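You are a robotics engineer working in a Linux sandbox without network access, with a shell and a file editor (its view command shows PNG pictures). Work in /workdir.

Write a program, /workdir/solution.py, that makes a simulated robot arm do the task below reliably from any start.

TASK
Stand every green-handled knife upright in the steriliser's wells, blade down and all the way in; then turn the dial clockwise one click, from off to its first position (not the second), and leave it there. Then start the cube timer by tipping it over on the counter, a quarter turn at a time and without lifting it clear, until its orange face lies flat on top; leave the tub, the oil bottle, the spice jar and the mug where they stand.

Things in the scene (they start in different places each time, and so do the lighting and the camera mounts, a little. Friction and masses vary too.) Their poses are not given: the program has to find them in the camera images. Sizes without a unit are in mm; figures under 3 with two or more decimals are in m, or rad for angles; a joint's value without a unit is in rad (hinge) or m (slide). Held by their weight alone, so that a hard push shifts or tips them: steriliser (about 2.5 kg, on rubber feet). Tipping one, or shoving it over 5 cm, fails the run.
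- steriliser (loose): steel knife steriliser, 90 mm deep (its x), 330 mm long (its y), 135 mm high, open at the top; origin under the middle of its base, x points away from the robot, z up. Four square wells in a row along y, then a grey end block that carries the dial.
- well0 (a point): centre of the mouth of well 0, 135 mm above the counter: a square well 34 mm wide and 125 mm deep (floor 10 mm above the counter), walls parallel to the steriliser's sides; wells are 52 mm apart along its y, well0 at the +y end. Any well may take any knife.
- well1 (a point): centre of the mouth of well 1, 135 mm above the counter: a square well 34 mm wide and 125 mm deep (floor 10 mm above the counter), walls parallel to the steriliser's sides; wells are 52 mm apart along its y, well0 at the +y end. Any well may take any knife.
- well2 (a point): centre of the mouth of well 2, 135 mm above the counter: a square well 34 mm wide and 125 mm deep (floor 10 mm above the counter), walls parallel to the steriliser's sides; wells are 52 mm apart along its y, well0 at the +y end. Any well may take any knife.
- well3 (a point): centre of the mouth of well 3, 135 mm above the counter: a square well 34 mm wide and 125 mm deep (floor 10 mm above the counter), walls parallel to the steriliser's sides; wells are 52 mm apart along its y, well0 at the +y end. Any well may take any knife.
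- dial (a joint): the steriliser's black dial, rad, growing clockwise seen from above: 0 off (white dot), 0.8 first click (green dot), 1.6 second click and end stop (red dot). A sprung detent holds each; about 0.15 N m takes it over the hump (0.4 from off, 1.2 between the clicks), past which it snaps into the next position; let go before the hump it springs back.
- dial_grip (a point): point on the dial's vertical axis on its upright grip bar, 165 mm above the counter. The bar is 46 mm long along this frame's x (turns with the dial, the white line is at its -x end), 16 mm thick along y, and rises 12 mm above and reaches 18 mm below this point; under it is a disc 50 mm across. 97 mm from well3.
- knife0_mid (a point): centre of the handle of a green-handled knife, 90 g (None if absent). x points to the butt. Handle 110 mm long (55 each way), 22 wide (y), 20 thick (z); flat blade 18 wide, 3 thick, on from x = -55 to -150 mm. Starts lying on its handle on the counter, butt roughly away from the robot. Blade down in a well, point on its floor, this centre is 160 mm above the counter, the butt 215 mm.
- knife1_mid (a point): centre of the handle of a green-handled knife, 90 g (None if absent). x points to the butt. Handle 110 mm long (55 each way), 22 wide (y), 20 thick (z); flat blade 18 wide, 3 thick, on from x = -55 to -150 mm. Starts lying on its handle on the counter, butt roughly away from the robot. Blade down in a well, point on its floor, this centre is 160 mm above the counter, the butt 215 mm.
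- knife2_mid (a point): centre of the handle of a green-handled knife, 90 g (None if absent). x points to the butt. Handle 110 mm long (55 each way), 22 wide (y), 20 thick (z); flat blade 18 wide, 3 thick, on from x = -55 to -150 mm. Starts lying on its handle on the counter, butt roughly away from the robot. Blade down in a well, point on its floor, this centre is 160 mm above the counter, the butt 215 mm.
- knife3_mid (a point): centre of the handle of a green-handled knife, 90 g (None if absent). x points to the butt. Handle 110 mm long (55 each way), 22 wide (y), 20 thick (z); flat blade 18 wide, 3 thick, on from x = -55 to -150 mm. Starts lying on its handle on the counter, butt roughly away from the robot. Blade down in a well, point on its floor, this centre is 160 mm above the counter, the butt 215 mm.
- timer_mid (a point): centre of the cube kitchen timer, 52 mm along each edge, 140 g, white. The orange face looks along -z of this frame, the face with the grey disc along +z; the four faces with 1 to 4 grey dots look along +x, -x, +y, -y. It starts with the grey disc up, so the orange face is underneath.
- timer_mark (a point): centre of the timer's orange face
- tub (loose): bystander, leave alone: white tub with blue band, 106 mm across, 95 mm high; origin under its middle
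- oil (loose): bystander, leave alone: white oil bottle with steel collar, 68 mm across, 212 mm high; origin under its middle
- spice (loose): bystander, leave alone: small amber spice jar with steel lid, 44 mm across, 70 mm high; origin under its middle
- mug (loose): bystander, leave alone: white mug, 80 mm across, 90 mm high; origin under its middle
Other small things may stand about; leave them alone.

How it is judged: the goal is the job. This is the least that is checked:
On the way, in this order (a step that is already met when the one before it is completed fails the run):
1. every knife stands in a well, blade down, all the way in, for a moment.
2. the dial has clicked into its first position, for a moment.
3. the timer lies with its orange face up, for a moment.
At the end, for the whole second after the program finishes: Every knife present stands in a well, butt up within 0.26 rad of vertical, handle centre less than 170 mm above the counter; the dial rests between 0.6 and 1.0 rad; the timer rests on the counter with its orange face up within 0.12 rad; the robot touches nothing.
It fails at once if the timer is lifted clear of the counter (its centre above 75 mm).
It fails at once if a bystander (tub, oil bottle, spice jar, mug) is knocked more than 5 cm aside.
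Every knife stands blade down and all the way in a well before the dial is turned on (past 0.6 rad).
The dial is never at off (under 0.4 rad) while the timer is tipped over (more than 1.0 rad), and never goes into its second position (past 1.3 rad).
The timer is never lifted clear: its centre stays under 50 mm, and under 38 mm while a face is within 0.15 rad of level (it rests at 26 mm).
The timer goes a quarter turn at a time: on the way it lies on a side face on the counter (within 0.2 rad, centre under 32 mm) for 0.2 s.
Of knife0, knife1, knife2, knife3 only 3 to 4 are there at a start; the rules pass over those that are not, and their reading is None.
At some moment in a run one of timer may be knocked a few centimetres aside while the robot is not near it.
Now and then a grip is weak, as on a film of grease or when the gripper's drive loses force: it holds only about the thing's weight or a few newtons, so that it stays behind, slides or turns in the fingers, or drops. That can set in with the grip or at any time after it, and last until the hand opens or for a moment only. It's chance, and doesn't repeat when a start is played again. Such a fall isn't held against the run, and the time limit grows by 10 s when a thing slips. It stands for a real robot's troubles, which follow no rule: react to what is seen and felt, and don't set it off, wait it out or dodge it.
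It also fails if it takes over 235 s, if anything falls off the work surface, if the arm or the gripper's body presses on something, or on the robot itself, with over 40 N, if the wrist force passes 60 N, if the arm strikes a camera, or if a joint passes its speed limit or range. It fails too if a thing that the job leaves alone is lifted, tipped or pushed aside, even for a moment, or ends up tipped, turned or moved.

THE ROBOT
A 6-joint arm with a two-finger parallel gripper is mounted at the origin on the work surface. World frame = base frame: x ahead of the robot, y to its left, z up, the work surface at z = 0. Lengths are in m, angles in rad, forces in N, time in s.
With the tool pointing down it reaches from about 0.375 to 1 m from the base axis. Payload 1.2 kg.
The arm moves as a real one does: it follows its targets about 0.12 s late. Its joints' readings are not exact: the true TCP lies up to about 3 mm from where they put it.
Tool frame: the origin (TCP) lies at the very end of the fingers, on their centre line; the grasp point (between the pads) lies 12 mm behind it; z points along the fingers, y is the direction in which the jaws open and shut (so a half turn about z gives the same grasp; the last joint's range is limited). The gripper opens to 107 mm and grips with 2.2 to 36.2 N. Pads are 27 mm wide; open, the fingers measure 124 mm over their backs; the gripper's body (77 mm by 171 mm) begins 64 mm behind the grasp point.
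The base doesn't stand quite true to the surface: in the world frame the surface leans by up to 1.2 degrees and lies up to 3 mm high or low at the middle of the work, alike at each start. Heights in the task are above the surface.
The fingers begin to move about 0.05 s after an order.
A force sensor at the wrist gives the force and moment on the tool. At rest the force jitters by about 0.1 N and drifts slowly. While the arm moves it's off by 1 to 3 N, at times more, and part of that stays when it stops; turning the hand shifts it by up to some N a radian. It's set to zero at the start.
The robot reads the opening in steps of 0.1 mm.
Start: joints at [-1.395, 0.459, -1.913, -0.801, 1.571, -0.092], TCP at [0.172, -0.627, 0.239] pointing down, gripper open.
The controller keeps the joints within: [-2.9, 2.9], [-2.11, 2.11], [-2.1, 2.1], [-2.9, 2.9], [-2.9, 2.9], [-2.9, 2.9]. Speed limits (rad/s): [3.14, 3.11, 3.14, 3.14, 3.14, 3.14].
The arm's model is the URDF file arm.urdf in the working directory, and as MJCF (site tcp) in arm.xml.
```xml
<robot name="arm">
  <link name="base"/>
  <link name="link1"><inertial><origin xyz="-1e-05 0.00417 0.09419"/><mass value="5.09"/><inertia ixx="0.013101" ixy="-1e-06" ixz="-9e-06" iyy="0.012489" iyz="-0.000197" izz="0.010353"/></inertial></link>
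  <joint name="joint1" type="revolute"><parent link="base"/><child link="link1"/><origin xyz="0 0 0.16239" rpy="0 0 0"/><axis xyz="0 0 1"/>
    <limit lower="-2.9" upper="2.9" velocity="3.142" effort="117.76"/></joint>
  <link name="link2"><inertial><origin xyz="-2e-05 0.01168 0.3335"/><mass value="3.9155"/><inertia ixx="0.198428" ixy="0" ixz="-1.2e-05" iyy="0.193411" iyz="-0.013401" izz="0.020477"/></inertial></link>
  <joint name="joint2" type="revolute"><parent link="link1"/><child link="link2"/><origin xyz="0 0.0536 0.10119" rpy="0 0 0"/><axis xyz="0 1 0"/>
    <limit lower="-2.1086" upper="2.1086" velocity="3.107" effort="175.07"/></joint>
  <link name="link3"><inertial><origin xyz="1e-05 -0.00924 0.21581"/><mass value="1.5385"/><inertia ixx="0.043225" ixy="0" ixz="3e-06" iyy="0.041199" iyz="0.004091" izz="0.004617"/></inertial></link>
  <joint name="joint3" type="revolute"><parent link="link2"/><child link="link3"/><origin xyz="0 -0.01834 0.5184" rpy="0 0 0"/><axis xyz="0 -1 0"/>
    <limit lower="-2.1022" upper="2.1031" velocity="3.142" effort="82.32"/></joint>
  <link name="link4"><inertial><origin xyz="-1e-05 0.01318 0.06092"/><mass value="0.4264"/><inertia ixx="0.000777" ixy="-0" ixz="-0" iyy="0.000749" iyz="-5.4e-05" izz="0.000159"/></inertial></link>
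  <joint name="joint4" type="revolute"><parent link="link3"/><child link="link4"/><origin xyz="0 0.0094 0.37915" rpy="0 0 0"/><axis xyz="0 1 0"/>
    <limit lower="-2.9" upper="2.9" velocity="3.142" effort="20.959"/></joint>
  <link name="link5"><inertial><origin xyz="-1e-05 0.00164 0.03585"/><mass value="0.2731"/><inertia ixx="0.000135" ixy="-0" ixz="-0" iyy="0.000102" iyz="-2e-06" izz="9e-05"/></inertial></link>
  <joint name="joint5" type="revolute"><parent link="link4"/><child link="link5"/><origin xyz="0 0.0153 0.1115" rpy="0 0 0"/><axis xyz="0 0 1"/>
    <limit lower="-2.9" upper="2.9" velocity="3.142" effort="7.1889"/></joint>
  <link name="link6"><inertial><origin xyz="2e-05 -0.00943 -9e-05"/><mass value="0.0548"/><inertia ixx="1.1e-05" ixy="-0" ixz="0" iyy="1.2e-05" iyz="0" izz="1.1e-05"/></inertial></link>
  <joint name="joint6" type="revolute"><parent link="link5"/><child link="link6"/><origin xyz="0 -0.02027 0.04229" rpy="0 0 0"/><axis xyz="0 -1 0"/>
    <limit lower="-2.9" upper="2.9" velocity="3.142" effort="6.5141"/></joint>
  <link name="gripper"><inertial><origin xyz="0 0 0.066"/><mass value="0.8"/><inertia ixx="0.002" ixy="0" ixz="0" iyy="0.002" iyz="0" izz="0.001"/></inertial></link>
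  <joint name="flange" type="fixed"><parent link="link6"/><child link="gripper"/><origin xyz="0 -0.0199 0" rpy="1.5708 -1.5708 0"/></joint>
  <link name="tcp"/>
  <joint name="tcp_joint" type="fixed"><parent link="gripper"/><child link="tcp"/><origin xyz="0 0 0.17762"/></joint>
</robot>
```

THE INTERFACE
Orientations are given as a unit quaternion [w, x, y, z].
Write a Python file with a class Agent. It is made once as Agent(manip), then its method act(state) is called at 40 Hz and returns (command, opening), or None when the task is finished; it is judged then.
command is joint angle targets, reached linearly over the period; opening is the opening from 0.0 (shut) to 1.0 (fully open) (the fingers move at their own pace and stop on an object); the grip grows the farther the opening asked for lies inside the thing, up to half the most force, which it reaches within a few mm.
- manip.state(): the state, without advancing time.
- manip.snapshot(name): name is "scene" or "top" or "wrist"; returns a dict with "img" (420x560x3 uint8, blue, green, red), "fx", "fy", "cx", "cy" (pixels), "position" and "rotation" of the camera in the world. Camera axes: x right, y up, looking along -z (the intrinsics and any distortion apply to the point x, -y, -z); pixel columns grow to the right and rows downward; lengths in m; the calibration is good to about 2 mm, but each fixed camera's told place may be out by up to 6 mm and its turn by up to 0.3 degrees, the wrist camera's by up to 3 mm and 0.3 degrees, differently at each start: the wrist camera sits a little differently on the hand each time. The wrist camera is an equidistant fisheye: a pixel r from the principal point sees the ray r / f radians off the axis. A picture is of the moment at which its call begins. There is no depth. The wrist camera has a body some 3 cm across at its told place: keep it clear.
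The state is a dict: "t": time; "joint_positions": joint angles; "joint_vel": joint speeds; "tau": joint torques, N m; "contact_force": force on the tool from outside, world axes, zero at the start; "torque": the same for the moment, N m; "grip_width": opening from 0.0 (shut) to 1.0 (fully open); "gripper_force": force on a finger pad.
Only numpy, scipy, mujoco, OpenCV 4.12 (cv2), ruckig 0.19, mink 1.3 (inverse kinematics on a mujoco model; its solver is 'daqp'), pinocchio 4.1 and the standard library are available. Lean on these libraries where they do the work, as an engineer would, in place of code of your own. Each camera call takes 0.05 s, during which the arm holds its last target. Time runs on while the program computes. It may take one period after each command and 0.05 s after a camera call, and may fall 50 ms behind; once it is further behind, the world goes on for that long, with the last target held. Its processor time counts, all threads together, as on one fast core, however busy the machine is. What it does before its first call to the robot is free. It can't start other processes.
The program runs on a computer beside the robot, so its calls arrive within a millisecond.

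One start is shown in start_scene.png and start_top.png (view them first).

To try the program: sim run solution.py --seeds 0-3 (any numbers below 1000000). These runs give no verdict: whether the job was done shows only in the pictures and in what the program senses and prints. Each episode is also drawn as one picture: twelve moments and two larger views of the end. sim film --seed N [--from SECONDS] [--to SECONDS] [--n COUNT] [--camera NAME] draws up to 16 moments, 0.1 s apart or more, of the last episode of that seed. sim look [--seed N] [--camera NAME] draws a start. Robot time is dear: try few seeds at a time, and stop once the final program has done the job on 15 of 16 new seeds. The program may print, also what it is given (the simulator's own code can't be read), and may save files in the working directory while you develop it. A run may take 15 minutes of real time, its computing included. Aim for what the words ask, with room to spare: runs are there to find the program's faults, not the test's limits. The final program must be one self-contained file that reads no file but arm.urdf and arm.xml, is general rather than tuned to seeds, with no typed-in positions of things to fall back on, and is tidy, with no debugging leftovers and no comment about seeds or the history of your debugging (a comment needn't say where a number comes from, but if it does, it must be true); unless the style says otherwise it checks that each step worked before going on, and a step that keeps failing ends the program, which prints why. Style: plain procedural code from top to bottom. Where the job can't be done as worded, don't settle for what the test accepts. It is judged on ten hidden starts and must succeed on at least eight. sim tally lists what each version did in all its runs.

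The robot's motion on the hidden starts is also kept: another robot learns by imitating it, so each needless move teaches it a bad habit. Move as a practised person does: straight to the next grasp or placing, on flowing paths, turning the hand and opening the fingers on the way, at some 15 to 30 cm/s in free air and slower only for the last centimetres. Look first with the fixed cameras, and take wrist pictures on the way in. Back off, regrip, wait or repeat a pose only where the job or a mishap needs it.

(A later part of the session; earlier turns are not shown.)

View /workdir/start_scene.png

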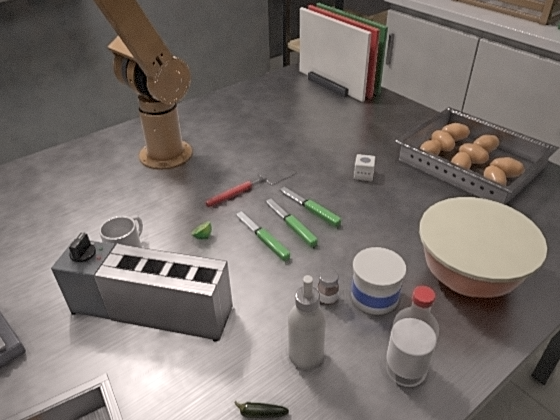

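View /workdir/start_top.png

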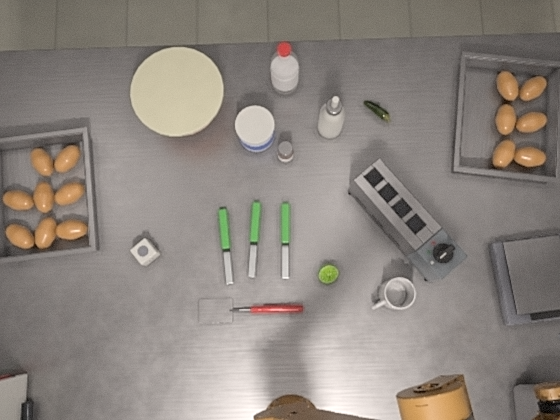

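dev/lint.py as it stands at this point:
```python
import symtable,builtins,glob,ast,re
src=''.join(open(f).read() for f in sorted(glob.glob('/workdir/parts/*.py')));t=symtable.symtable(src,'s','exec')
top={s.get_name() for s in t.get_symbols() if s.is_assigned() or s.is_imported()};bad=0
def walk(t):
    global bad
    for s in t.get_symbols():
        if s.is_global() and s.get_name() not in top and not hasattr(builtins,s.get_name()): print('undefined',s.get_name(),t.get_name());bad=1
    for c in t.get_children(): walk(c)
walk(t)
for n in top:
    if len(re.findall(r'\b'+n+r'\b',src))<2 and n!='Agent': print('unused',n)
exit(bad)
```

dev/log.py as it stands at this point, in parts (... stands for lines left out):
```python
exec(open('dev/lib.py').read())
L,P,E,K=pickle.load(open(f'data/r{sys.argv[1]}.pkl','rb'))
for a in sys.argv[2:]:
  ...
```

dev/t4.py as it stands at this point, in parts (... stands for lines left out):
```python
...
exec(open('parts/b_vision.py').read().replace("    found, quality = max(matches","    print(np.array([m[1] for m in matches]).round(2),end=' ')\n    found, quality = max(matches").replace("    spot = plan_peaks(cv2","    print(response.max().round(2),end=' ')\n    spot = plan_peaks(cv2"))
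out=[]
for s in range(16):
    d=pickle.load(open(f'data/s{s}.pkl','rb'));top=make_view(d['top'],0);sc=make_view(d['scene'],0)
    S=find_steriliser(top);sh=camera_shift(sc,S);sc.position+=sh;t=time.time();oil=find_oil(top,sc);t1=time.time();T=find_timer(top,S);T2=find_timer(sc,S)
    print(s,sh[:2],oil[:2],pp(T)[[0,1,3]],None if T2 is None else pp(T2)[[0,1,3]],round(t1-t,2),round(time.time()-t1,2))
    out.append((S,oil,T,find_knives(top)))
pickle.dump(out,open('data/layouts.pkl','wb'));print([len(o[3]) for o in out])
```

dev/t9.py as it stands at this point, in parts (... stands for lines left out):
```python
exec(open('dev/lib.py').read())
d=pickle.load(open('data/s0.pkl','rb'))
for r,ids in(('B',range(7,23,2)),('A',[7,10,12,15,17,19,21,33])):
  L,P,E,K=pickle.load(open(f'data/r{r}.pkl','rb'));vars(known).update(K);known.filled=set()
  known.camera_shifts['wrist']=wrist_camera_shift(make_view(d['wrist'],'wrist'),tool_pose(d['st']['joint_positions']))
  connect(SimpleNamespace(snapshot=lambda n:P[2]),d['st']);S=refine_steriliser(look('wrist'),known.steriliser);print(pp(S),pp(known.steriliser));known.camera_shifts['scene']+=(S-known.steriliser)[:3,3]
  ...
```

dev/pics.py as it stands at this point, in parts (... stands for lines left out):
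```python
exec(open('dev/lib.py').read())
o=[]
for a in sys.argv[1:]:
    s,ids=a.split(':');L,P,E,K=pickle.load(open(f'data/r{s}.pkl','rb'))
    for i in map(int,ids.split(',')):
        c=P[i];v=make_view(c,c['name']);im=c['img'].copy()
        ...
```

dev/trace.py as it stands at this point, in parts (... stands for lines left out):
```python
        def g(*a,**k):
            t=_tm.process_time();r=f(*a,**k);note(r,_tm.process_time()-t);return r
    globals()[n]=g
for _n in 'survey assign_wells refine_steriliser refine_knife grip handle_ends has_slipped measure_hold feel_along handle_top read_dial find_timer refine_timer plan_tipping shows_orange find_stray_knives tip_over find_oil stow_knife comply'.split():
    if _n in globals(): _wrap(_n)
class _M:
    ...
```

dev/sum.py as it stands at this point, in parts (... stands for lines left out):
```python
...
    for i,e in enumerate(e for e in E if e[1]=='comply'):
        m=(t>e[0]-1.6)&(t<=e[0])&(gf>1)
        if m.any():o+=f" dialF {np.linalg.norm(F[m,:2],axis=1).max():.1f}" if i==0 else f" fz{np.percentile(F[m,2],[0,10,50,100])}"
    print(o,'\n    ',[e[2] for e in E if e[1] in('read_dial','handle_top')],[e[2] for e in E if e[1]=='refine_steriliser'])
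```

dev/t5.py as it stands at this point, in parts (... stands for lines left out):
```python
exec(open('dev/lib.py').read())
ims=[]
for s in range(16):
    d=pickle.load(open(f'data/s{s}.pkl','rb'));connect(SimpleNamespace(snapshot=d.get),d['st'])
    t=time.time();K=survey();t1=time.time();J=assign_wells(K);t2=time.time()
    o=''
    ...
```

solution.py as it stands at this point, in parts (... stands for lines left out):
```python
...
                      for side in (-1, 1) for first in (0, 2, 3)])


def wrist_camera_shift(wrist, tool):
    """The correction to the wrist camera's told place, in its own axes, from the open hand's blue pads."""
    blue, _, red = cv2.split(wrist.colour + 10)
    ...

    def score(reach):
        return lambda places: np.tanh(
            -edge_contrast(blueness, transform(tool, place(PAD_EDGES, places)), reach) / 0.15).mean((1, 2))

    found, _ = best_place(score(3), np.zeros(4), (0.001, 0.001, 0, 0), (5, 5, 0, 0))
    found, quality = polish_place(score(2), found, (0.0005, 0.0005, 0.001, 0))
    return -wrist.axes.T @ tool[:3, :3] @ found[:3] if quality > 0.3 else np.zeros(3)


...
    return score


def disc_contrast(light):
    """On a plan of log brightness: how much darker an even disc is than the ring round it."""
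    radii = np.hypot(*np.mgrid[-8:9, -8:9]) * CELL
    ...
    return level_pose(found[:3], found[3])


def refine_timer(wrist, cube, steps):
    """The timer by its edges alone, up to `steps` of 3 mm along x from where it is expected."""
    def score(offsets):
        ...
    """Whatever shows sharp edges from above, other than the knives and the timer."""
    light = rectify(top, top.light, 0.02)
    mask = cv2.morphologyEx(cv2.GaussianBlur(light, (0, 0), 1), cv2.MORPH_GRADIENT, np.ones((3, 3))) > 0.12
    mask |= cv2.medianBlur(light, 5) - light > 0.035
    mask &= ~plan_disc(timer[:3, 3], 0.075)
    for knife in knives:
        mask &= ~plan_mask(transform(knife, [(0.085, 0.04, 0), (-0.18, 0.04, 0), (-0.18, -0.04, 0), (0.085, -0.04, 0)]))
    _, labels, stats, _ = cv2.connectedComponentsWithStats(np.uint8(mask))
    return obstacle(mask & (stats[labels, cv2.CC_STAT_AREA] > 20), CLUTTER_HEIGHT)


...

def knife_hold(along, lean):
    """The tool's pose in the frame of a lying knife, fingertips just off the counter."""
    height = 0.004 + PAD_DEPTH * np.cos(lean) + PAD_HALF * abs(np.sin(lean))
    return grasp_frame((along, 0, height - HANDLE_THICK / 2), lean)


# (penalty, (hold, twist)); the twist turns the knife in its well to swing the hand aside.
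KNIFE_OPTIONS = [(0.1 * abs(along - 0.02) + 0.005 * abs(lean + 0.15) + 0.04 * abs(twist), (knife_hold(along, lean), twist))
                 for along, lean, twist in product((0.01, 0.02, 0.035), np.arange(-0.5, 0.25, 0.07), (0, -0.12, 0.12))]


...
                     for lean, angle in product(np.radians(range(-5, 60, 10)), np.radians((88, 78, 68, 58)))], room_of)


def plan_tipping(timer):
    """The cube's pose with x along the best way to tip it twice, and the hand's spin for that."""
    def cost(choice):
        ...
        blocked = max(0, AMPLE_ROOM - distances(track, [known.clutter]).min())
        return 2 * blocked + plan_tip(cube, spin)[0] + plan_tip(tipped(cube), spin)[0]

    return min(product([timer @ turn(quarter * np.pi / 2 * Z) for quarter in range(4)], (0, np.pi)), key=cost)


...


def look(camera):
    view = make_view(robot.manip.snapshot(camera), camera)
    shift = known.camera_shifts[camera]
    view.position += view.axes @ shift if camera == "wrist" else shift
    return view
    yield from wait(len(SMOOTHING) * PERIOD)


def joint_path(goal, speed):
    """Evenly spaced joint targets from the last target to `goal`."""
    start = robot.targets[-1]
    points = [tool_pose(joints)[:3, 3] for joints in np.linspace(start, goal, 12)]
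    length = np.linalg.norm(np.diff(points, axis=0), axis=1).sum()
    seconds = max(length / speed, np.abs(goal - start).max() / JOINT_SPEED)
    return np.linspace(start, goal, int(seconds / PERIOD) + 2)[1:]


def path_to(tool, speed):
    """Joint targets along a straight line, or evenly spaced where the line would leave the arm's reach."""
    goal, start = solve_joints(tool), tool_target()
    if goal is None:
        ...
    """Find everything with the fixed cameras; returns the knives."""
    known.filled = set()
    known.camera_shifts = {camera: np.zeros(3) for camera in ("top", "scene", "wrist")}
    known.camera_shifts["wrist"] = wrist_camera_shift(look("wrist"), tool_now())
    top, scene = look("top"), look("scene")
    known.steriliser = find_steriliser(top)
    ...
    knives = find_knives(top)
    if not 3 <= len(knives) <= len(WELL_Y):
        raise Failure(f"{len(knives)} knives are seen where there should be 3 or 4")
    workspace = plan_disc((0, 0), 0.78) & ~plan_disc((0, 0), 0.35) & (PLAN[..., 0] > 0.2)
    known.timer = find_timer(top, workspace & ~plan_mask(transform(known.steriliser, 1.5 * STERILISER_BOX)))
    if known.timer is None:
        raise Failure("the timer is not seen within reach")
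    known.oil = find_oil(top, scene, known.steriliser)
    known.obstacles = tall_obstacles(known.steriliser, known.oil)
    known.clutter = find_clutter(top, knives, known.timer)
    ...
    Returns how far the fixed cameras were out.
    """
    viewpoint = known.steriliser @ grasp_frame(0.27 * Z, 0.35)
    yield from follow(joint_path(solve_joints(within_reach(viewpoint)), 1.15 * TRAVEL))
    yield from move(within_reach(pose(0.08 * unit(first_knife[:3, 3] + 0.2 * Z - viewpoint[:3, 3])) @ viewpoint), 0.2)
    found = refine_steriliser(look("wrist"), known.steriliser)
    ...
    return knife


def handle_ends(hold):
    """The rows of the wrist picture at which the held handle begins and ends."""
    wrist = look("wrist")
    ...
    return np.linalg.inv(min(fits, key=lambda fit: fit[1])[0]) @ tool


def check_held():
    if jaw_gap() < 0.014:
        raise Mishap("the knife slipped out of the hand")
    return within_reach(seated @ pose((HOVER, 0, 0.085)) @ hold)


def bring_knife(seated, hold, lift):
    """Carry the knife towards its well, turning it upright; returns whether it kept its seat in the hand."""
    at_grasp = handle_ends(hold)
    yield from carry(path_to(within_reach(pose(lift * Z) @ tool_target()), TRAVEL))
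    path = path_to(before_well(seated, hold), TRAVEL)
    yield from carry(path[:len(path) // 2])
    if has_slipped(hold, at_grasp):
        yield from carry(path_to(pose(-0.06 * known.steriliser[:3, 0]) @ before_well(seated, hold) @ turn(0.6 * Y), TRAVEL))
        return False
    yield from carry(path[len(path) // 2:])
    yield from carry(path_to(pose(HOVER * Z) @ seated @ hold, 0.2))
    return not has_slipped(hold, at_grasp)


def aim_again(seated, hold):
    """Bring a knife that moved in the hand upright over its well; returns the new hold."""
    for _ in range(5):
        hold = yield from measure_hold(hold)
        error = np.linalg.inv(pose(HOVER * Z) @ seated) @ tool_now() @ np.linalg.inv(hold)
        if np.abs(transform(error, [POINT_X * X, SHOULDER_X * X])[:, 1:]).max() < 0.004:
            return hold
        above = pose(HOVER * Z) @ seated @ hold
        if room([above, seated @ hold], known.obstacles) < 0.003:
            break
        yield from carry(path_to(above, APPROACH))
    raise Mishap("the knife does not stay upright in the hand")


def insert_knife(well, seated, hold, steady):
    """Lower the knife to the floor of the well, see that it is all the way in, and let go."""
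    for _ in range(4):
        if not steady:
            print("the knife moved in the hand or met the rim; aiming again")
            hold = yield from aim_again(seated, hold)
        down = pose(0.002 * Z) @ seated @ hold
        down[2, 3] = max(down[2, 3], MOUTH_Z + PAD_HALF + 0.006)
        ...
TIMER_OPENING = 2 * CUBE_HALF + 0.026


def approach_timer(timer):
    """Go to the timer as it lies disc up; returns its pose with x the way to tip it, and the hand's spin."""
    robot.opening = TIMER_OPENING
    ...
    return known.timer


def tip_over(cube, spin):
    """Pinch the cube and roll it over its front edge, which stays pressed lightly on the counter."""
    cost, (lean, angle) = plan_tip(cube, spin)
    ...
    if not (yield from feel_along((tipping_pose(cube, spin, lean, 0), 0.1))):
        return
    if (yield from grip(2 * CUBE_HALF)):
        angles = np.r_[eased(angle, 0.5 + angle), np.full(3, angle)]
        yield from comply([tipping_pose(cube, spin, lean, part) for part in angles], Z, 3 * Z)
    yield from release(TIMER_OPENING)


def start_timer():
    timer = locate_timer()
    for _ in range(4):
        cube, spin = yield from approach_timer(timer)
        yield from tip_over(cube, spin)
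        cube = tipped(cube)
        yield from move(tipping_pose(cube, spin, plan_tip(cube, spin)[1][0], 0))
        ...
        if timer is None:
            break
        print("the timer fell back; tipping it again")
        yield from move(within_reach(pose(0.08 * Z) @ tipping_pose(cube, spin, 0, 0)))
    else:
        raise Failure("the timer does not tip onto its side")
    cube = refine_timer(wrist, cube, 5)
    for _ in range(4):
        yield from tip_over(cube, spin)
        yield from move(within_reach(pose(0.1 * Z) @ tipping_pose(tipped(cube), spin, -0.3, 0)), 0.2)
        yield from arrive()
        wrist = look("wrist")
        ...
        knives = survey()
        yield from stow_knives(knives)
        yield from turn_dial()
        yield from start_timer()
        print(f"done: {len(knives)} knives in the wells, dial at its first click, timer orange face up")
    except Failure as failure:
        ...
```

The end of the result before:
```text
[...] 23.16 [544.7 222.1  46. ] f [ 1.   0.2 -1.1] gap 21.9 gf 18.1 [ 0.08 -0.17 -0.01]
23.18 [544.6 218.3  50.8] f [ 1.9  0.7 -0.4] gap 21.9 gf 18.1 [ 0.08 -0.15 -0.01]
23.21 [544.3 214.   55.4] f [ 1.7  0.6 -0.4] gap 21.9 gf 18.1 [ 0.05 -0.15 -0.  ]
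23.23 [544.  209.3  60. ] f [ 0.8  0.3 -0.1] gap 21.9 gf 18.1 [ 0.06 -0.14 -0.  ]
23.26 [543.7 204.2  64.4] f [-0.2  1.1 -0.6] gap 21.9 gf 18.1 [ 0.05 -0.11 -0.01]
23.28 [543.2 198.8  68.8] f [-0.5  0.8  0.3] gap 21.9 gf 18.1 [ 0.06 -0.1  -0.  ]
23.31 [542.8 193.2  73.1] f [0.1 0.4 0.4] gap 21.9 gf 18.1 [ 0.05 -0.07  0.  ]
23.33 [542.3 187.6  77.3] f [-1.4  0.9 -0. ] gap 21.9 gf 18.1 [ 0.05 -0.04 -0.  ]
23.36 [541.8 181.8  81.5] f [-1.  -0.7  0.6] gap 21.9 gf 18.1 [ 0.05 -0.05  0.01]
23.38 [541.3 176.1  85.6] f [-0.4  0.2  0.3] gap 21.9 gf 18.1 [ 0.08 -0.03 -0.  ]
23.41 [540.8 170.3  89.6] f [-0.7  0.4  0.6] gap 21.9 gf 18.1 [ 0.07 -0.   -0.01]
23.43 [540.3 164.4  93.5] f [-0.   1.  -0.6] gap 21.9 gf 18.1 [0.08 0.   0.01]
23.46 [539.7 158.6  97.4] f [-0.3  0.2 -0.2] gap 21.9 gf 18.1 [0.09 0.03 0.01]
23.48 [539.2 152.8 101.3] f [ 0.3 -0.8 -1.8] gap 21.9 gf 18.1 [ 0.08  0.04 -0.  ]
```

```bash
cd /workdir; cat > dev/t11.py <<'E'
exec(open('dev/lib.py').read())
def disc(view,region):
    cells=PLAN[region]+2*CUBE_HALF*Z
    light=rectify(view,view.light,2*CUBE_HALF)
    st=[]
    for d in circle(1,12):
        a,b=[cv2.warpAffine(light,np.float32([[1,0,-r*d[1]/CELL],[0,1,-r*d[0]/CELL]]),light.shape[::-1]) for r in(.0205,.0105)]
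        st.append(a-b)
    return np.sort(st,0)[K_]*region
np.set_printoptions(precision=2)
def pk(r,T):
    m=plan_disc(T[:3,3],.03);return r[m].max(),r[~m].max()
Ls=pickle.load(open('data/layouts.pkl','rb'))
for K_ in(0,1,2):
  A=[]
  for s in range(16):
    d=pickle.load(open(f'data/s{s}.pkl','rb'));reg=plan_disc((0, 0), 0.78) & ~plan_disc((0, 0), 0.35) & (PLAN[..., 0] > 0.2)&~plan_mask(transform(Ls[s][0], 1.5 * STERILISER_BOX))
    A.append(pk(disc(make_view(d['top'],'top'),reg),Ls[s][2])+pk(disc(make_view(d['scene'],'scene'),plan_disc(Ls[s][2][:3,3],.13)),Ls[s][2]))
  print(np.array(A).T)
  for r,ids in(('D',(27,28,31,32,29,30)),('0',(27,28,29,30)),('3',(25,26,27))):
    L,P,E,K=pickle.load(open(f'data/r{r}.pkl','rb'));print(r,[(i,P[i]['name'],round(float(disc(make_view(P[i],P[i]['name']),plan_disc(K['timer'][:3,3],.2)).max()),2)) for i in ids if i<len(P)])
E
python dev/t11.py; cat > dev/roll.py <<'E'
exec(open('dev/lib.py').read())
for s in sys.argv[1:]:
  L,P,E,K=pickle.load(open(f'data/r{s}.pkl','rb'))
  for i,e in enumerate(E):
    if e[1]=='comply' and E[i-1][1]=='grip':
        S=[l for l in L if E[i-1][0]<=l['t']<e[0]];T0=tool_pose(S[0]['cmd'][0]);T1=tool_pose(S[-1]['cmd'][0]);ax=unit(Rotation.from_matrix(T1[:3,:3]@T0[:3,:3].T).as_rotvec());pv=transform(T0,-.012*Z)+np.cross(ax,Z)*.03-.03*Z
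        o=[]
        for l in S[::4]:
            D=tool_pose(l['cmd'][0])@np.linalg.inv(T0);o.append((np.degrees(Rotation.from_matrix(D[:3,:3]).magnitude()),(transform(D,pv)-pv)[2]*1e3,l['f'][2]))
        print(s);print(np.array(o).T.round(1))
E
python dev/roll.py 0 1 3
```

```text
[[ 0.42  0.32  0.32  0.34  0.41  0.43  0.34  0.41  0.37  0.38  0.33  0.47 -0.    0.25  0.38  0.44]
 [ 0.12  0.13  0.18  0.13  0.15  0.13  0.13  0.15  0.1   0.12  0.1   0.14  0.48  0.1   0.17  0.13]
 [ 0.23  0.29  0.29  0.23  0.38  0.23  0.28  0.26  0.28  0.23  0.21  0.36 -0.    0.27  0.3   0.36]
 [ 0.05  0.14  0.08  0.16  0.06  0.06  0.11  0.03  0.1   0.04  0.11  0.09  0.    0.19  0.04  0.06]]
D [(27, 'wrist', 0.44), (28, 'wrist', 0.38), (31, 'wrist', 0.43), (32, 'wrist', 0.38), (29, 'top', 0.18), (30, 'scene', 0.36)]
0 [(27, 'wrist', 0.4), (28, 'wrist', 0.42), (29, 'wrist', 0.04), (30, 'wrist', 0.04)]
3 [(25, 'wrist', 0.09), (26, 'top', 0.21), (27, 'scene', 0.12)]
[[ 0.49  0.35  0.35  0.38  0.42  0.44  0.38  0.42  0.41  0.39  0.34  0.47 -0.    0.25  0.39  0.44]
 [ 0.23  0.17  0.23  0.2   0.17  0.23  0.2   0.19  0.21  0.21  0.26  0.36  0.48  0.31  0.22  0.18]
 [ 0.23  0.31  0.35  0.27  0.41  0.26  0.33  0.3   0.29  0.23  0.25  0.38  0.    0.28  0.31  0.37]
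 [ 0.09  0.2   0.09  0.16  0.1   0.11  0.13  0.05  0.11  0.09  0.12  0.1   0.01  0.21  0.05  0.07]]
D [(27, 'wrist', 0.46), (28, 'wrist', 0.46), (31, 'wrist', 0.45), (32, 'wrist', 0.46), (29, 'top', 0.22), (30, 'scene', 0.39)]
0 [(27, 'wrist', 0.43), (28, 'wrist', 0.42), (29, 'wrist', 0.12), (30, 'wrist', 0.1)]
3 [(25, 'wrist', 0.12), (26, 'top', 0.31), (27, 'scene', 0.13)]
[[ 0.5   0.37  0.35  0.39  0.43  0.44  0.38  0.42  0.42  0.4   0.37  0.49 -0.    0.26  0.39  0.45]
 [ 0.28  0.3   0.24  0.22  0.2   0.36  0.27  0.36  0.28  0.32  0.29  0.38  0.5   0.33  0.27  0.21]
 [ 0.25  0.34  0.38  0.28  0.42  0.29  0.35  0.32  0.33  0.25  0.28  0.4   0.    0.31  0.34  0.37]
 [ 0.11  0.21  0.1   0.17  0.11  0.15  0.17  0.08  0.12  0.1   0.13  0.11  0.01  0.21  0.06  0.08]]
D [(27, 'wrist', 0.46), (28, 'wrist', 0.46), (31, 'wrist', 0.72), (32, 'wrist', 0.49), (29, 'top', 0.39), (30, 'scene', 0.4)]
0 [(27, 'wrist', 0.43), (28, 'wrist', 0.42), (29, 'wrist', 0.15), (30, 'wrist', 0.25)]
3 [(25, 'wrist', 0.28), (26, 'top', 0.41), (27, 'scene', 0.22)]
0
[[ 0.   0.6  2.3  5.1  8.9 13.6 19.  25.  31.5 38.2 44.9 51.4 57.5 63.1 68.  72.1 75.1 77.1 78.  78. ]
 [ 0.  -0.4 -0.5 -0.2  0.   0.1 -0.  -0.2 -0.6 -1.1 -1.5 -2.  -2.4 -2.7 -3.1 -3.5 -3.5 -3.4 -3.3 -3.1]
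 [-1.5 -1.3  4.7  5.8  4.4  3.1  2.   0.5 -1.3 -2.1 -1.4 -1.3 -0.7 -0.8 -1.9 -0.   3.9  4.1  4.2  5.8]]
0
[[ 0.   0.5  2.2  4.8  8.4 12.9 18.1 24.  30.4 37.1 44.  50.9 57.6 64.  69.9 75.1 79.6 83.2 85.8 87.5 88. ]
 [-0.  -0.4 -0.5 -0.7 -1.  -1.3 -1.6 -1.9 -2.2 -2.6 -3.  -3.3 -3.5 -3.6 -3.8 -4.2 -4.5 -4.7 -4.9 -4.9 -4.9]
 [-1.1 -1.1  2.6  0.7 -0.6 -0.2 -0.7  0.4 -0.6 -1.7  0.1  0.3  0.4  2.  -0.2 -0.9  1.1  0.2  0.5 -0.1 -0.5]]
1
[[ 0.   0.5  2.2  4.8  8.4 12.9 18.1 24.  30.4 37.1 44.  50.9 57.6 64.  69.9 75.1 79.6 83.2 85.8 87.5 88. ]
 [-0.  -0.4 -0.5 -0.2 -0.   0.   0.  -0.1 -0.4 -0.6 -0.8 -1.  -1.2 -1.5 -2.  -2.3 -2.2 -2.1 -2.1 -1.9 -1.7]
 [-0.8 -1.   4.1  5.7  4.6  3.2  2.6  0.9  0.1  1.2  1.3  1.5  1.1 -1.5 -1.3  2.   4.4  5.   2.8  4.5  5.3]]
1
[[ 0.   0.5  2.2  4.8  8.4 12.9 18.1 24.  30.4 37.1 44.  50.9 57.6 64.  69.9 75.1 79.6 83.2 85.8 87.5 88. ]
 [-0.  -0.4 -0.5 -0.1  0.1  0.1  0.  -0.1 -0.4 -0.9 -1.4 -1.9 -2.4 -2.8 -3.3 -3.5 -3.5 -3.4 -3.4 -3.3 -3.1]
 [-1.6 -1.4  5.1  6.4  4.5  2.8  1.7  1.4 -0.6 -1.7 -2.1 -2.4 -2.4 -0.8 -1.7  2.   3.6  3.2  3.6  4.5  5.5]]
3
[[ 0.   0.6  2.3  5.1  8.9 13.6 19.  25.  31.5 38.2 44.9 51.4 57.5 63.1 68.  72.1 75.1 77.1 78.  78. ]
 [-0.  -0.5 -0.6 -0.4 -0.2 -0.2 -0.3 -0.6 -1.  -1.4 -1.9 -2.3 -2.8 -3.1 -3.5 -3.8 -3.9 -3.8 -3.7 -3.5]
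 [-1.6 -1.4  3.7  5.2  3.5  3.   1.2 -0.3 -0.7 -0.9 -1.3 -1.6 -0.9 -0.8 -0.7  0.9  3.   4.1  4.1  6.7]]
3
[[ 0.   0.6  2.3  5.1  8.9 13.6 19.  25.  31.5 38.2 44.9 51.4 57.5 63.1 68.  72.1 75.1 77.1 78.  78. ]
 [-0.  -0.4 -0.4 -0.   0.2  0.3  0.3  0.2  0.  -0.2 -0.4 -0.6 -1.  -1.3 -1.5 -1.4 -1.2 -1.  -0.8 -0.6]
 [-0.9 -1.   5.6  6.7  5.   3.5  2.5  1.9  1.2  0.2  1.1  1.3 -1.4 -0.5  2.9  4.3  4.7  5.3  4.9  5. ]]
```

```bash
cd /workdir; python - <<'E'
exec(open('dev/ed.py').read())
span('b','def disc_contrast','def refine_timer','''def disc_contrast(view, region):
    """Plan of how much darker a disc on the timer's top would be than its rim, all the way round."""
    light = rectify(view, view.light, 2 * CUBE_HALF, cv2.dilate(np.uint8(region), np.ones((17, 17))) > 0)

    def seen_at(offset):
        return cv2.warpAffine(light, np.c_[np.eye(2), -offset[1::-1] / CELL], light.shape[::-1])

    steps = [seen_at(0.0205 * way) - seen_at(0.0105 * way) for way in circle(1, 12)]
    return np.maximum(np.min(steps, axis=0), 0) * region


def find_timer(view, region):
    """The timer within a region of the plan if it lies there with its grey disc up, else None."""
    response = disc_contrast(view, region)
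    if response.max() < 0.16:
        return None
    spot = plan_peaks(cv2.GaussianBlur(response ** 2, (0, 0), 1.5), 1)[0]
    score = cube_score(view, 2 if view.fisheye else 1)
    found, _ = best_place(score, np.r_[spot, 0], (0.0015, 0.0015, 0, 0.04), (1, 1, 0, 20))
    found, _ = polish_place(score, found, (0.0005, 0.0005, 0, 0.015))
    return level_pose(found[:3], found[3])


def search_timer(top, scene, steriliser):
    """The timer anywhere within reach: where the two fixed cameras together see its disc best."""
    region = plan_disc((0, 0), 0.78) & ~plan_disc((0, 0), 0.35) & (PLAN[..., 0] > 0.15)
    region &= ~plan_mask(transform(steriliser, 1.5 * STERILISER_BOX))
    response = disc_contrast(top, region) + cv2.dilate(disc_contrast(scene, region), np.ones((11, 11)))
    timer = find_timer(top, plan_disc(plan_peaks(response, 1)[0], 0.03))
    if timer is None:
        raise Failure("the timer is not seen within reach")
    return timer


''')
span('e','    workspace = plan_disc','    known.oil =','    known.timer = search_timer(top, scene, known.steriliser)\n')
span('c','def plan_tipping','    return min(product(','''def tipping_cost(cube, spin):
    """For both quarter turns, and for clutter near the track of cube and fingers."""
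    track = transform(cube, list(product(np.linspace(0.04, 5 * CUBE_HALF, 6), (-0.04, 0, 0.04), [0])))
    gap = distances(track, [known.clutter]).min()
    crowding = 2 * max(0, AMPLE_ROOM - gap) + 0.2 * max(0, 0.07 - gap)
    return crowding + plan_tip(cube, spin)[0] + plan_tip(tipped(cube), spin)[0]


def plan_tipping(timer):
    """The cube's pose with x along the best way to tip it twice, and the hand's spin for that."""
    ways = [timer @ turn(quarter * np.pi / 2 * Z) for quarter in range(4)]
''')
sub('c','min(product([timer @ turn(quarter * np.pi / 2 * Z) for quarter in range(4)], (0, np.pi)), key=cost)','min(product(ways, (0, np.pi)), key=lambda choice: tipping_cost(*choice))')
sub('c','height = 0.004 + PAD_DEPTH','height = 0.003 + PAD_DEPTH')
sub('c','0.1 * abs(along - 0.02)','0.1 * (along - 0.01)')
sub('c','(0.01, 0.02, 0.035)','(0.01, 0.022, 0.035)')
sub('c','light > 0.035','light > 0.03')
sub('c','cv2.connectedComponentsWithStats(np.uint8(mask))','cv2.connectedComponentsWithStats(cv2.dilate(np.uint8(mask), np.ones((3, 3))))')
sub('c','_, labels, stats, _ = cv2.connectedComponentsWithStats','_, labels = cv2.connectedComponents')
sub('c','(stats[labels, cv2.CC_STAT_AREA] > 20)','(np.bincount(labels.ravel(), mask.ravel())[labels] > 14)')
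span('d','def joint_path','def path_to','''def joint_path(goal, speed):
    """Targets on a straight line in joint space from the last target, paced by the hand's speed."""
    line = np.linspace(robot.targets[-1], goal, 30)
    strides = np.linalg.norm(np.diff([tool_pose(joints)[:3, 3] for joints in line], axis=0), axis=1)
    times = np.r_[0, np.cumsum(np.maximum(strides / speed, np.abs(line[1] - line[0]).max() / JOINT_SPEED))]
    parts = np.interp(np.linspace(0, times[-1], int(times[-1] / PERIOD) + 2)[1:], times, np.linspace(0, 1, len(line)))
    return line[0] + np.outer(parts, goal - line[0])


''')
sub('d',"or evenly spaced where the line would leave","or through joint space where the line would leave")
sub('d','''    view = make_view(robot.manip.snapshot(camera), camera)
''','''    tool = tool_pose(robot.manip.state()["joint_positions"])
    view = make_view(robot.manip.snapshot(camera), camera)
    view.tool = tool
''')
sub('b','def wrist_camera_shift(wrist, tool):','def wrist_camera_shift(wrist):')
sub('b','transform(tool, place(PAD','transform(wrist.tool, place(PAD');sub('b','@ tool[:3, :3] @ found','@ wrist.tool[:3, :3] @ found')
sub('e','look("wrist"), tool_now())','look("wrist"))')
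sub('e','1.15 * TRAVEL','1.1 * TRAVEL')
span('e','def handle_ends','def check_held','''def has_swung(hold):
    """Whether the handle's ends are far from where this hold puts them in the wrist picture."""
    wrist = look("wrist")
    knife = wrist.tool @ np.linalg.inv(hold)
    seen = project(wrist, wrist.position + nearest_outline(wrist, knife))[:, 1]
    ends = project(wrist, transform(knife, [(SHOULDER_X, 0, 0), (BUTT_X, 0, HANDLE_ROUNDING)]))[:, 1]
    return np.abs((seen.min(), seen.max()) - ends).max() > 18


def measure_hold(hold, scene, wrist):
    """How the knife sits between the pads, from a scene and a wrist picture together."""
    pads = transform(scene.tool, -PAD_DEPTH * Z)
    pieces = [lines for lines in green_outlines(scene, beside_filled_wells(scene))
              if np.linalg.norm(np.cross(lines, pads - scene.position), axis=1).min() < 0.03]
    sightings = [(wrist, nearest_outline(wrist, wrist.tool @ np.linalg.inv(hold)))]
    if pieces:
        sightings.append((scene, np.concatenate(pieces)))
    in_hand = [(SimpleNamespace(position=transform(np.linalg.inv(view.tool), view.position)), lines @ view.tool[:3, :3])
               for view, lines in sightings]
    guesses = [pose(-PAD_DEPTH * Z) @ turn(angle * Y) @ pose(PAD_DEPTH * Z) @ np.linalg.inv(hold) for angle in (0, -0.9)]
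    knife, _ = min((fit_handle(in_hand, guess, (0, 2, 4), robust=True) for guess in guesses), key=lambda fit: fit[1])
    return np.linalg.inv(knife)


def goes_in(error):
    """Whether a knife that is off its aim by this pose still enters the well with room to spare."""
    point, shoulder = transform(error, [POINT_X * X, SHOULDER_X * X]) - [POINT_X * X, SHOULDER_X * X]
    return np.linalg.norm(point[1:]) < 0.008 and np.linalg.norm(shoulder[1:]) < 0.004 and abs(shoulder[0]) < 0.005


''')
span('e','def bring_knife','def insert_knife','''def bring_knife(seated, hold, lift):
    """Carry the knife over its well, turning it upright; returns whether it kept its seat in the hand."""
    yield from carry(path_to(within_reach(pose(lift * Z) @ tool_target()), TRAVEL))
    path = path_to(before_well(seated, hold), TRAVEL)
    yield from carry(path[:len(path) // 2])
    if has_swung(hold):
        further_back = pose(-0.06 * known.steriliser[:3, 0]) @ before_well(seated, hold) @ turn(0.6 * Y)
        yield from carry(path_to(within_reach(further_back), TRAVEL))
        return False
    yield from carry(path[len(path) // 2:])
    path = path_to(pose(HOVER * Z) @ seated @ hold, 0.2)
    yield from carry(path[:-6])
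    wrist = look("wrist")
    yield from carry(path[-6:])
    return goes_in(hold @ np.linalg.inv(measure_hold(hold, look("scene"), wrist)))


def aim_again(seated, hold):
    """Bring a knife that moved in the hand upright over its well; returns the new hold."""
    above = pose(HOVER * Z) @ seated
    for attempt in range(6):
        yield from arrive()
        check_held()
        hold = measure_hold(hold, look("scene"), look("wrist"))
        aimed = goes_in(np.linalg.inv(above) @ tool_now() @ np.linalg.inv(hold))
        if room([above @ hold, seated @ hold], known.obstacles) < 0.003:
            break
        yield from carry(path_to(above @ hold, APPROACH))
        if aimed:
            return hold
    raise Mishap("the knife does not stay upright in the hand")


''')
sub('e','for attempt in range(6)','for _ in range(6)')
span('e','def approach_timer','def tip_over','''def locate_timer(*cameras):
    """Update the timer, which may have been knocked aside, from the first of the cameras to see its disc."""
    for camera in cameras:
        timer = find_timer(look(camera), plan_disc(known.timer[:3, 3], 0.12))
        if timer is not None:
            known.timer = timer
            return True
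    return False


def above_timer(cube, spin, height, lean):
    return within_reach(pose(height * Z) @ tipping_pose(cube, spin, lean, 0))


def approach_timer(cube, spin):
    """Go to the timer as it lies disc up; returns the cube's pose and the hand's spin as finally chosen."""
    robot.opening = TIMER_OPENING
    yield from move(above_timer(cube, spin, 0.13, 0.1))
    for _ in range(5):
        yield from move(above_timer(cube, spin, 0.07, plan_tip(cube, spin)[1][0] / 2), APPROACH)
        if not locate_timer("wrist"):
            yield from move(above_timer(cube, spin, 0.15, 0))
            yield from arrive()
            locate_timer("wrist", "scene", "top")
            cube, spin = plan_tipping(known.timer)
            continue
        change = np.linalg.inv(cube) @ known.timer
        seen = cube @ level_pose(change[:3, 3], wrap(4 * heading(change[:, 0])) / 4)
        if tipping_cost(seen, spin) > tipping_cost(cube, spin) + 0.015:
            cube, spin = plan_tipping(seen)
        elif np.linalg.norm(change[:3, 3]) > 0.015:
            cube = seen
        else:
            return seen, spin
    raise Failure("the timer is never where it was last seen")


''')
sub('e','''        angles = np.r_[eased(angle, 0.5 + angle), np.full(3, angle)]
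        yield from comply([tipping_pose(cube, spin, lean, part) for part in angles], Z, 3 * Z)''','''        # The path sinks a little below the ideal arc, as the cube settles in the pads.
        tools = [pose(-0.003 * np.sin(part) ** 2 * Z) @ tipping_pose(cube, spin, lean, part)
                 for part in np.r_[eased(angle, 0.5 + 1.2 * angle), np.full(3, angle)]]
        yield from comply(tools, Z, 3 * Z)''')
sub('e','''def start_timer():
    timer = locate_timer()
    for _ in range(4):
        cube, spin = yield from approach_timer(timer)
''','''def start_timer(cube, spin):
    for _ in range(4):
        cube, spin = yield from approach_timer(cube, spin)
''')
sub('e','''        yield from move(within_reach(pose(0.08 * Z) @ tipping_pose(cube, spin, 0, 0)))
''','''        yield from move(above_timer(cube, spin, 0.08, 0))
        known.timer = timer
        cube, spin = plan_tipping(timer)
''')
sub('e','move(within_reach(pose(0.1 * Z) @ tipping_pose(tipped(cube), spin, -0.3, 0)), 0.2)','move(above_timer(tipped(cube), spin, 0.1, -0.3), 0.2)')
sub('e','''        yield from start_timer()''','''        locate_timer("top", "scene")
        yield from start_timer(*plan_tipping(known.timer))''')
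E
sed -i 's/handle_ends has_slipped/has_swung goes_in/' dev/trace.py
cat >> dev/trace.py <<'E'
_gi=goes_in
def goes_in(e):
    p,s=transform(e,[POINT_X*X,SHOULDER_X*X])-[POINT_X*X,SHOULDER_X*X];_EV.append((robot.state['t'],'err','%.1f/%.1f/%.1f'%(p[2]*1e3,s[2]*1e3,s[0]*1e3),0,0));return _gi(e)
E
sed -i "s/('read_dial','handle_top')/('read_dial','handle_top','err')/" dev/sum.py
sed -i "s/SimpleNamespace(snapshot=d.get)/SimpleNamespace(snapshot=d.get,state=lambda:d['st'])/" dev/t5.py
python dev/lint.py; python dev/t5.py | cut -c1-150; cp data/m.png data/p.png
```

View /workdir/data/p.png

```text
0 [0.49 0.04 0.13]  |w0 l-0.01 a10 t0 r22,22.... |w1 l-0.15 a10 t0 r22,22.... |w2 l-0.15 a10 t0 r22,22.... |w3 l-0.15 a10 t0 r22,22...X 
    tip -97 0 [(5, array([25., 78.])), (5, array([25., 78.]))] [ 0.789 -0.115] [1.54 1.66 1.62 1.43] 4 4
1 [0.44 0.12 0.12]  |w0 l-0.08 a10 t0 r22,22.... |w1 l-0.15 a10 t0 r22,22...X |w2 l-0.29 a10 t0 r22,22...X 
    tip -79 0 [(5, array([25., 78.])), (5, array([25., 78.]))] [ 0.765 -0.119] [1.13 1.33 1.17] 3 3
2 [0.47 0.06 0.15]  |w0 l-0.08 a10 t0 r22,22.... |w1 l-0.15 a10 t0 r22,22.... |w3 l-0.29 a10 t0 r22,22...X |w2 l-0.15 a10 t0 r22,22.... 
    tip -111 0 [(8, array([15., 68.])), (5, array([25., 78.]))] [ 0.794 -0.125] [1.31 1.61 1.49 1.65] 4 4
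3 [0.4  0.03 0.12]  |w0 l-0.15 a10 t0 r22,22.... |w1 l-0.15 a10 t0 r22,22.... |w2 l-0.22 a10 t0 r22,22...X 
    tip -89 0 [(8, array([15., 68.])), (5, array([25., 78.]))] [ 0.78  -0.125] [1.83 1.92 1.87] 3 3
4 [0.4  0.04 0.11]  |w0 l-0.01 a10 t0 r22,22.... |w1 l-0.15 a10 t0 r22,22.... |w2 l-0.15 a10 t0 r22,22.... 
    tip 164 0 [(5, array([25., 78.])), (1, array([35., 88.]))] [ 0.776 -0.12 ] [1.14 1.51 1.21] 3 3
5 [0.43 0.01 0.14]  |w0 l-0.15 a10 t0 r22,22.... |w1 l-0.15 a10 t0 r22,22.... |w2 l-0.15 a10 t0 r22,22.... 
    tip -126 0 [(12, array([ 5., 58.])), (12, array([15., 58.]))] [ 0.8   -0.138] [1.74 1.8  1.69] 4 3
6 [0.46 0.01 0.11]  |w0 l-0.15 a10 t0 r22,22.... |w1 l-0.15 a10 t0 r22,22.... |w2 l-0.15 a10 t0 r22,22.... 
    tip -47 3 [(4, array([45., 78.])), (5, array([55., 78.]))] [ 0.812 -0.14 ] [0.97 1.15 1.01] 3 3
7 [0.43 0.01 0.1 ]  |w0 l-0.15 a10 t0 r22,22.... |w1 l-0.15 a10 t0 r22,22.... |w2 l-0.15 a10 t0 r22,22.... 
    tip 148 0 [(1, array([35., 88.])), (1, array([35., 88.]))] [ 0.782 -0.149] [2.   1.97 1.98] 3 3
8 [0.41 0.14 0.09]  |w0 l-0.01 a10 t0 r22,22.... |w3 l-0.43 a10 t0 r22,22X..X |w1 l-0.15 a10 t0 r22,22.... |w2 l-0.29 a10 t0 r22,22...X 
    tip 143 0 [(1, array([45., 88.])), (1, array([45., 88.]))] [ 0.786 -0.127] [1.53 1.44 1.75 1.58] 4 4
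9 [0.46 0.11 0.17]  |w0 l0.06 a10 t0 r22,22.... |w1 l-0.15 a10 t0 r22,22.... |w2 l-0.15 a10 t0 r22,22...X |w3 l-0.22 a10 t0 r22,22...X 
    tip -70 3 [(12, array([ 5., 58.])), (1, array([45., 88.]))] [ 0.777 -0.107] [1.56 1.53 1.71 1.65] 4 4
10 [0.46 0.01 0.1 ]  |w0 l-0.15 a10 t0 r22,22.... |w1 l-0.15 a10 t0 r22,22.... |w2 l-0.15 a10 t0 r22,22.... 
    tip -51 3 [(4, array([35., 78.])), (1, array([55., 88.]))] [ 0.768 -0.136] [1.5  1.46 1.55] 3 3
11 [0.44 0.04 0.1 ]  |w0 l-0.15 a10 t0 r22,22.... |w1 l-0.15 a10 t0 r22,22.... |w3 l-0.36 a10 t0 r22,22X..X |w2 l-0.15 a10 t0 r22,22...X 
    tip -74 0 [(1, array([35., 88.])), (1, array([35., 88.]))] [ 0.79  -0.142] [1.27 1.61 1.22 1.58] 4 4
12 [0.41 0.1  0.07]  |w0 l-0.01 a10 t0 r22,22.... |w1 l-0.15 a10 t0 r22,22.... |w3 l-0.36 a10 t0 r22,22.... |w2 l-0.15 a10 t0 r22,22...X 
    tip 136 0 [(1, array([45., 88.])), (1, array([45., 88.]))] [ 0.763 -0.104] [1.83 1.73 1.88 1.77] 4 4
13 [0.48 0.01 0.15]  |w0 l-0.15 a10 t0 r22,22.... |w1 l-0.15 a10 t0 r22,22.... |w2 l-0.15 a10 t0 r22,22.... 
    tip -55 3 [(18, array([15., 58.])), (4, array([35., 78.]))] [ 0.806 -0.134] [1.55 1.73 1.62] 3 3
14 [0.42 0.04 0.12]  |w0 l-0.01 a10 t0 r22,22.... |w1 l-0.15 a10 t0 r22,22.... |w2 l-0.15 a10 t0 r22,22.... 
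    tip 170 0 [(5, array([25., 78.])), (1, array([35., 88.]))] [ 0.78  -0.136] [1.67 1.84 1.6 ] 3 3
15 [0.41 0.03 0.12]  |w0 l-0.08 a10 t0 r22,22.... |w1 l-0.15 a10 t0 r22,22.... |w2 l-0.15 a10 t0 r22,22.... |w3 l-0.15 a10 t0 r22,22...X 
    tip -60 3 [(4, array([35., 78.])), (1, array([45., 88.]))] [ 0.776 -0.138] [1.68 1.67 1.66 1.59] 4 4
```

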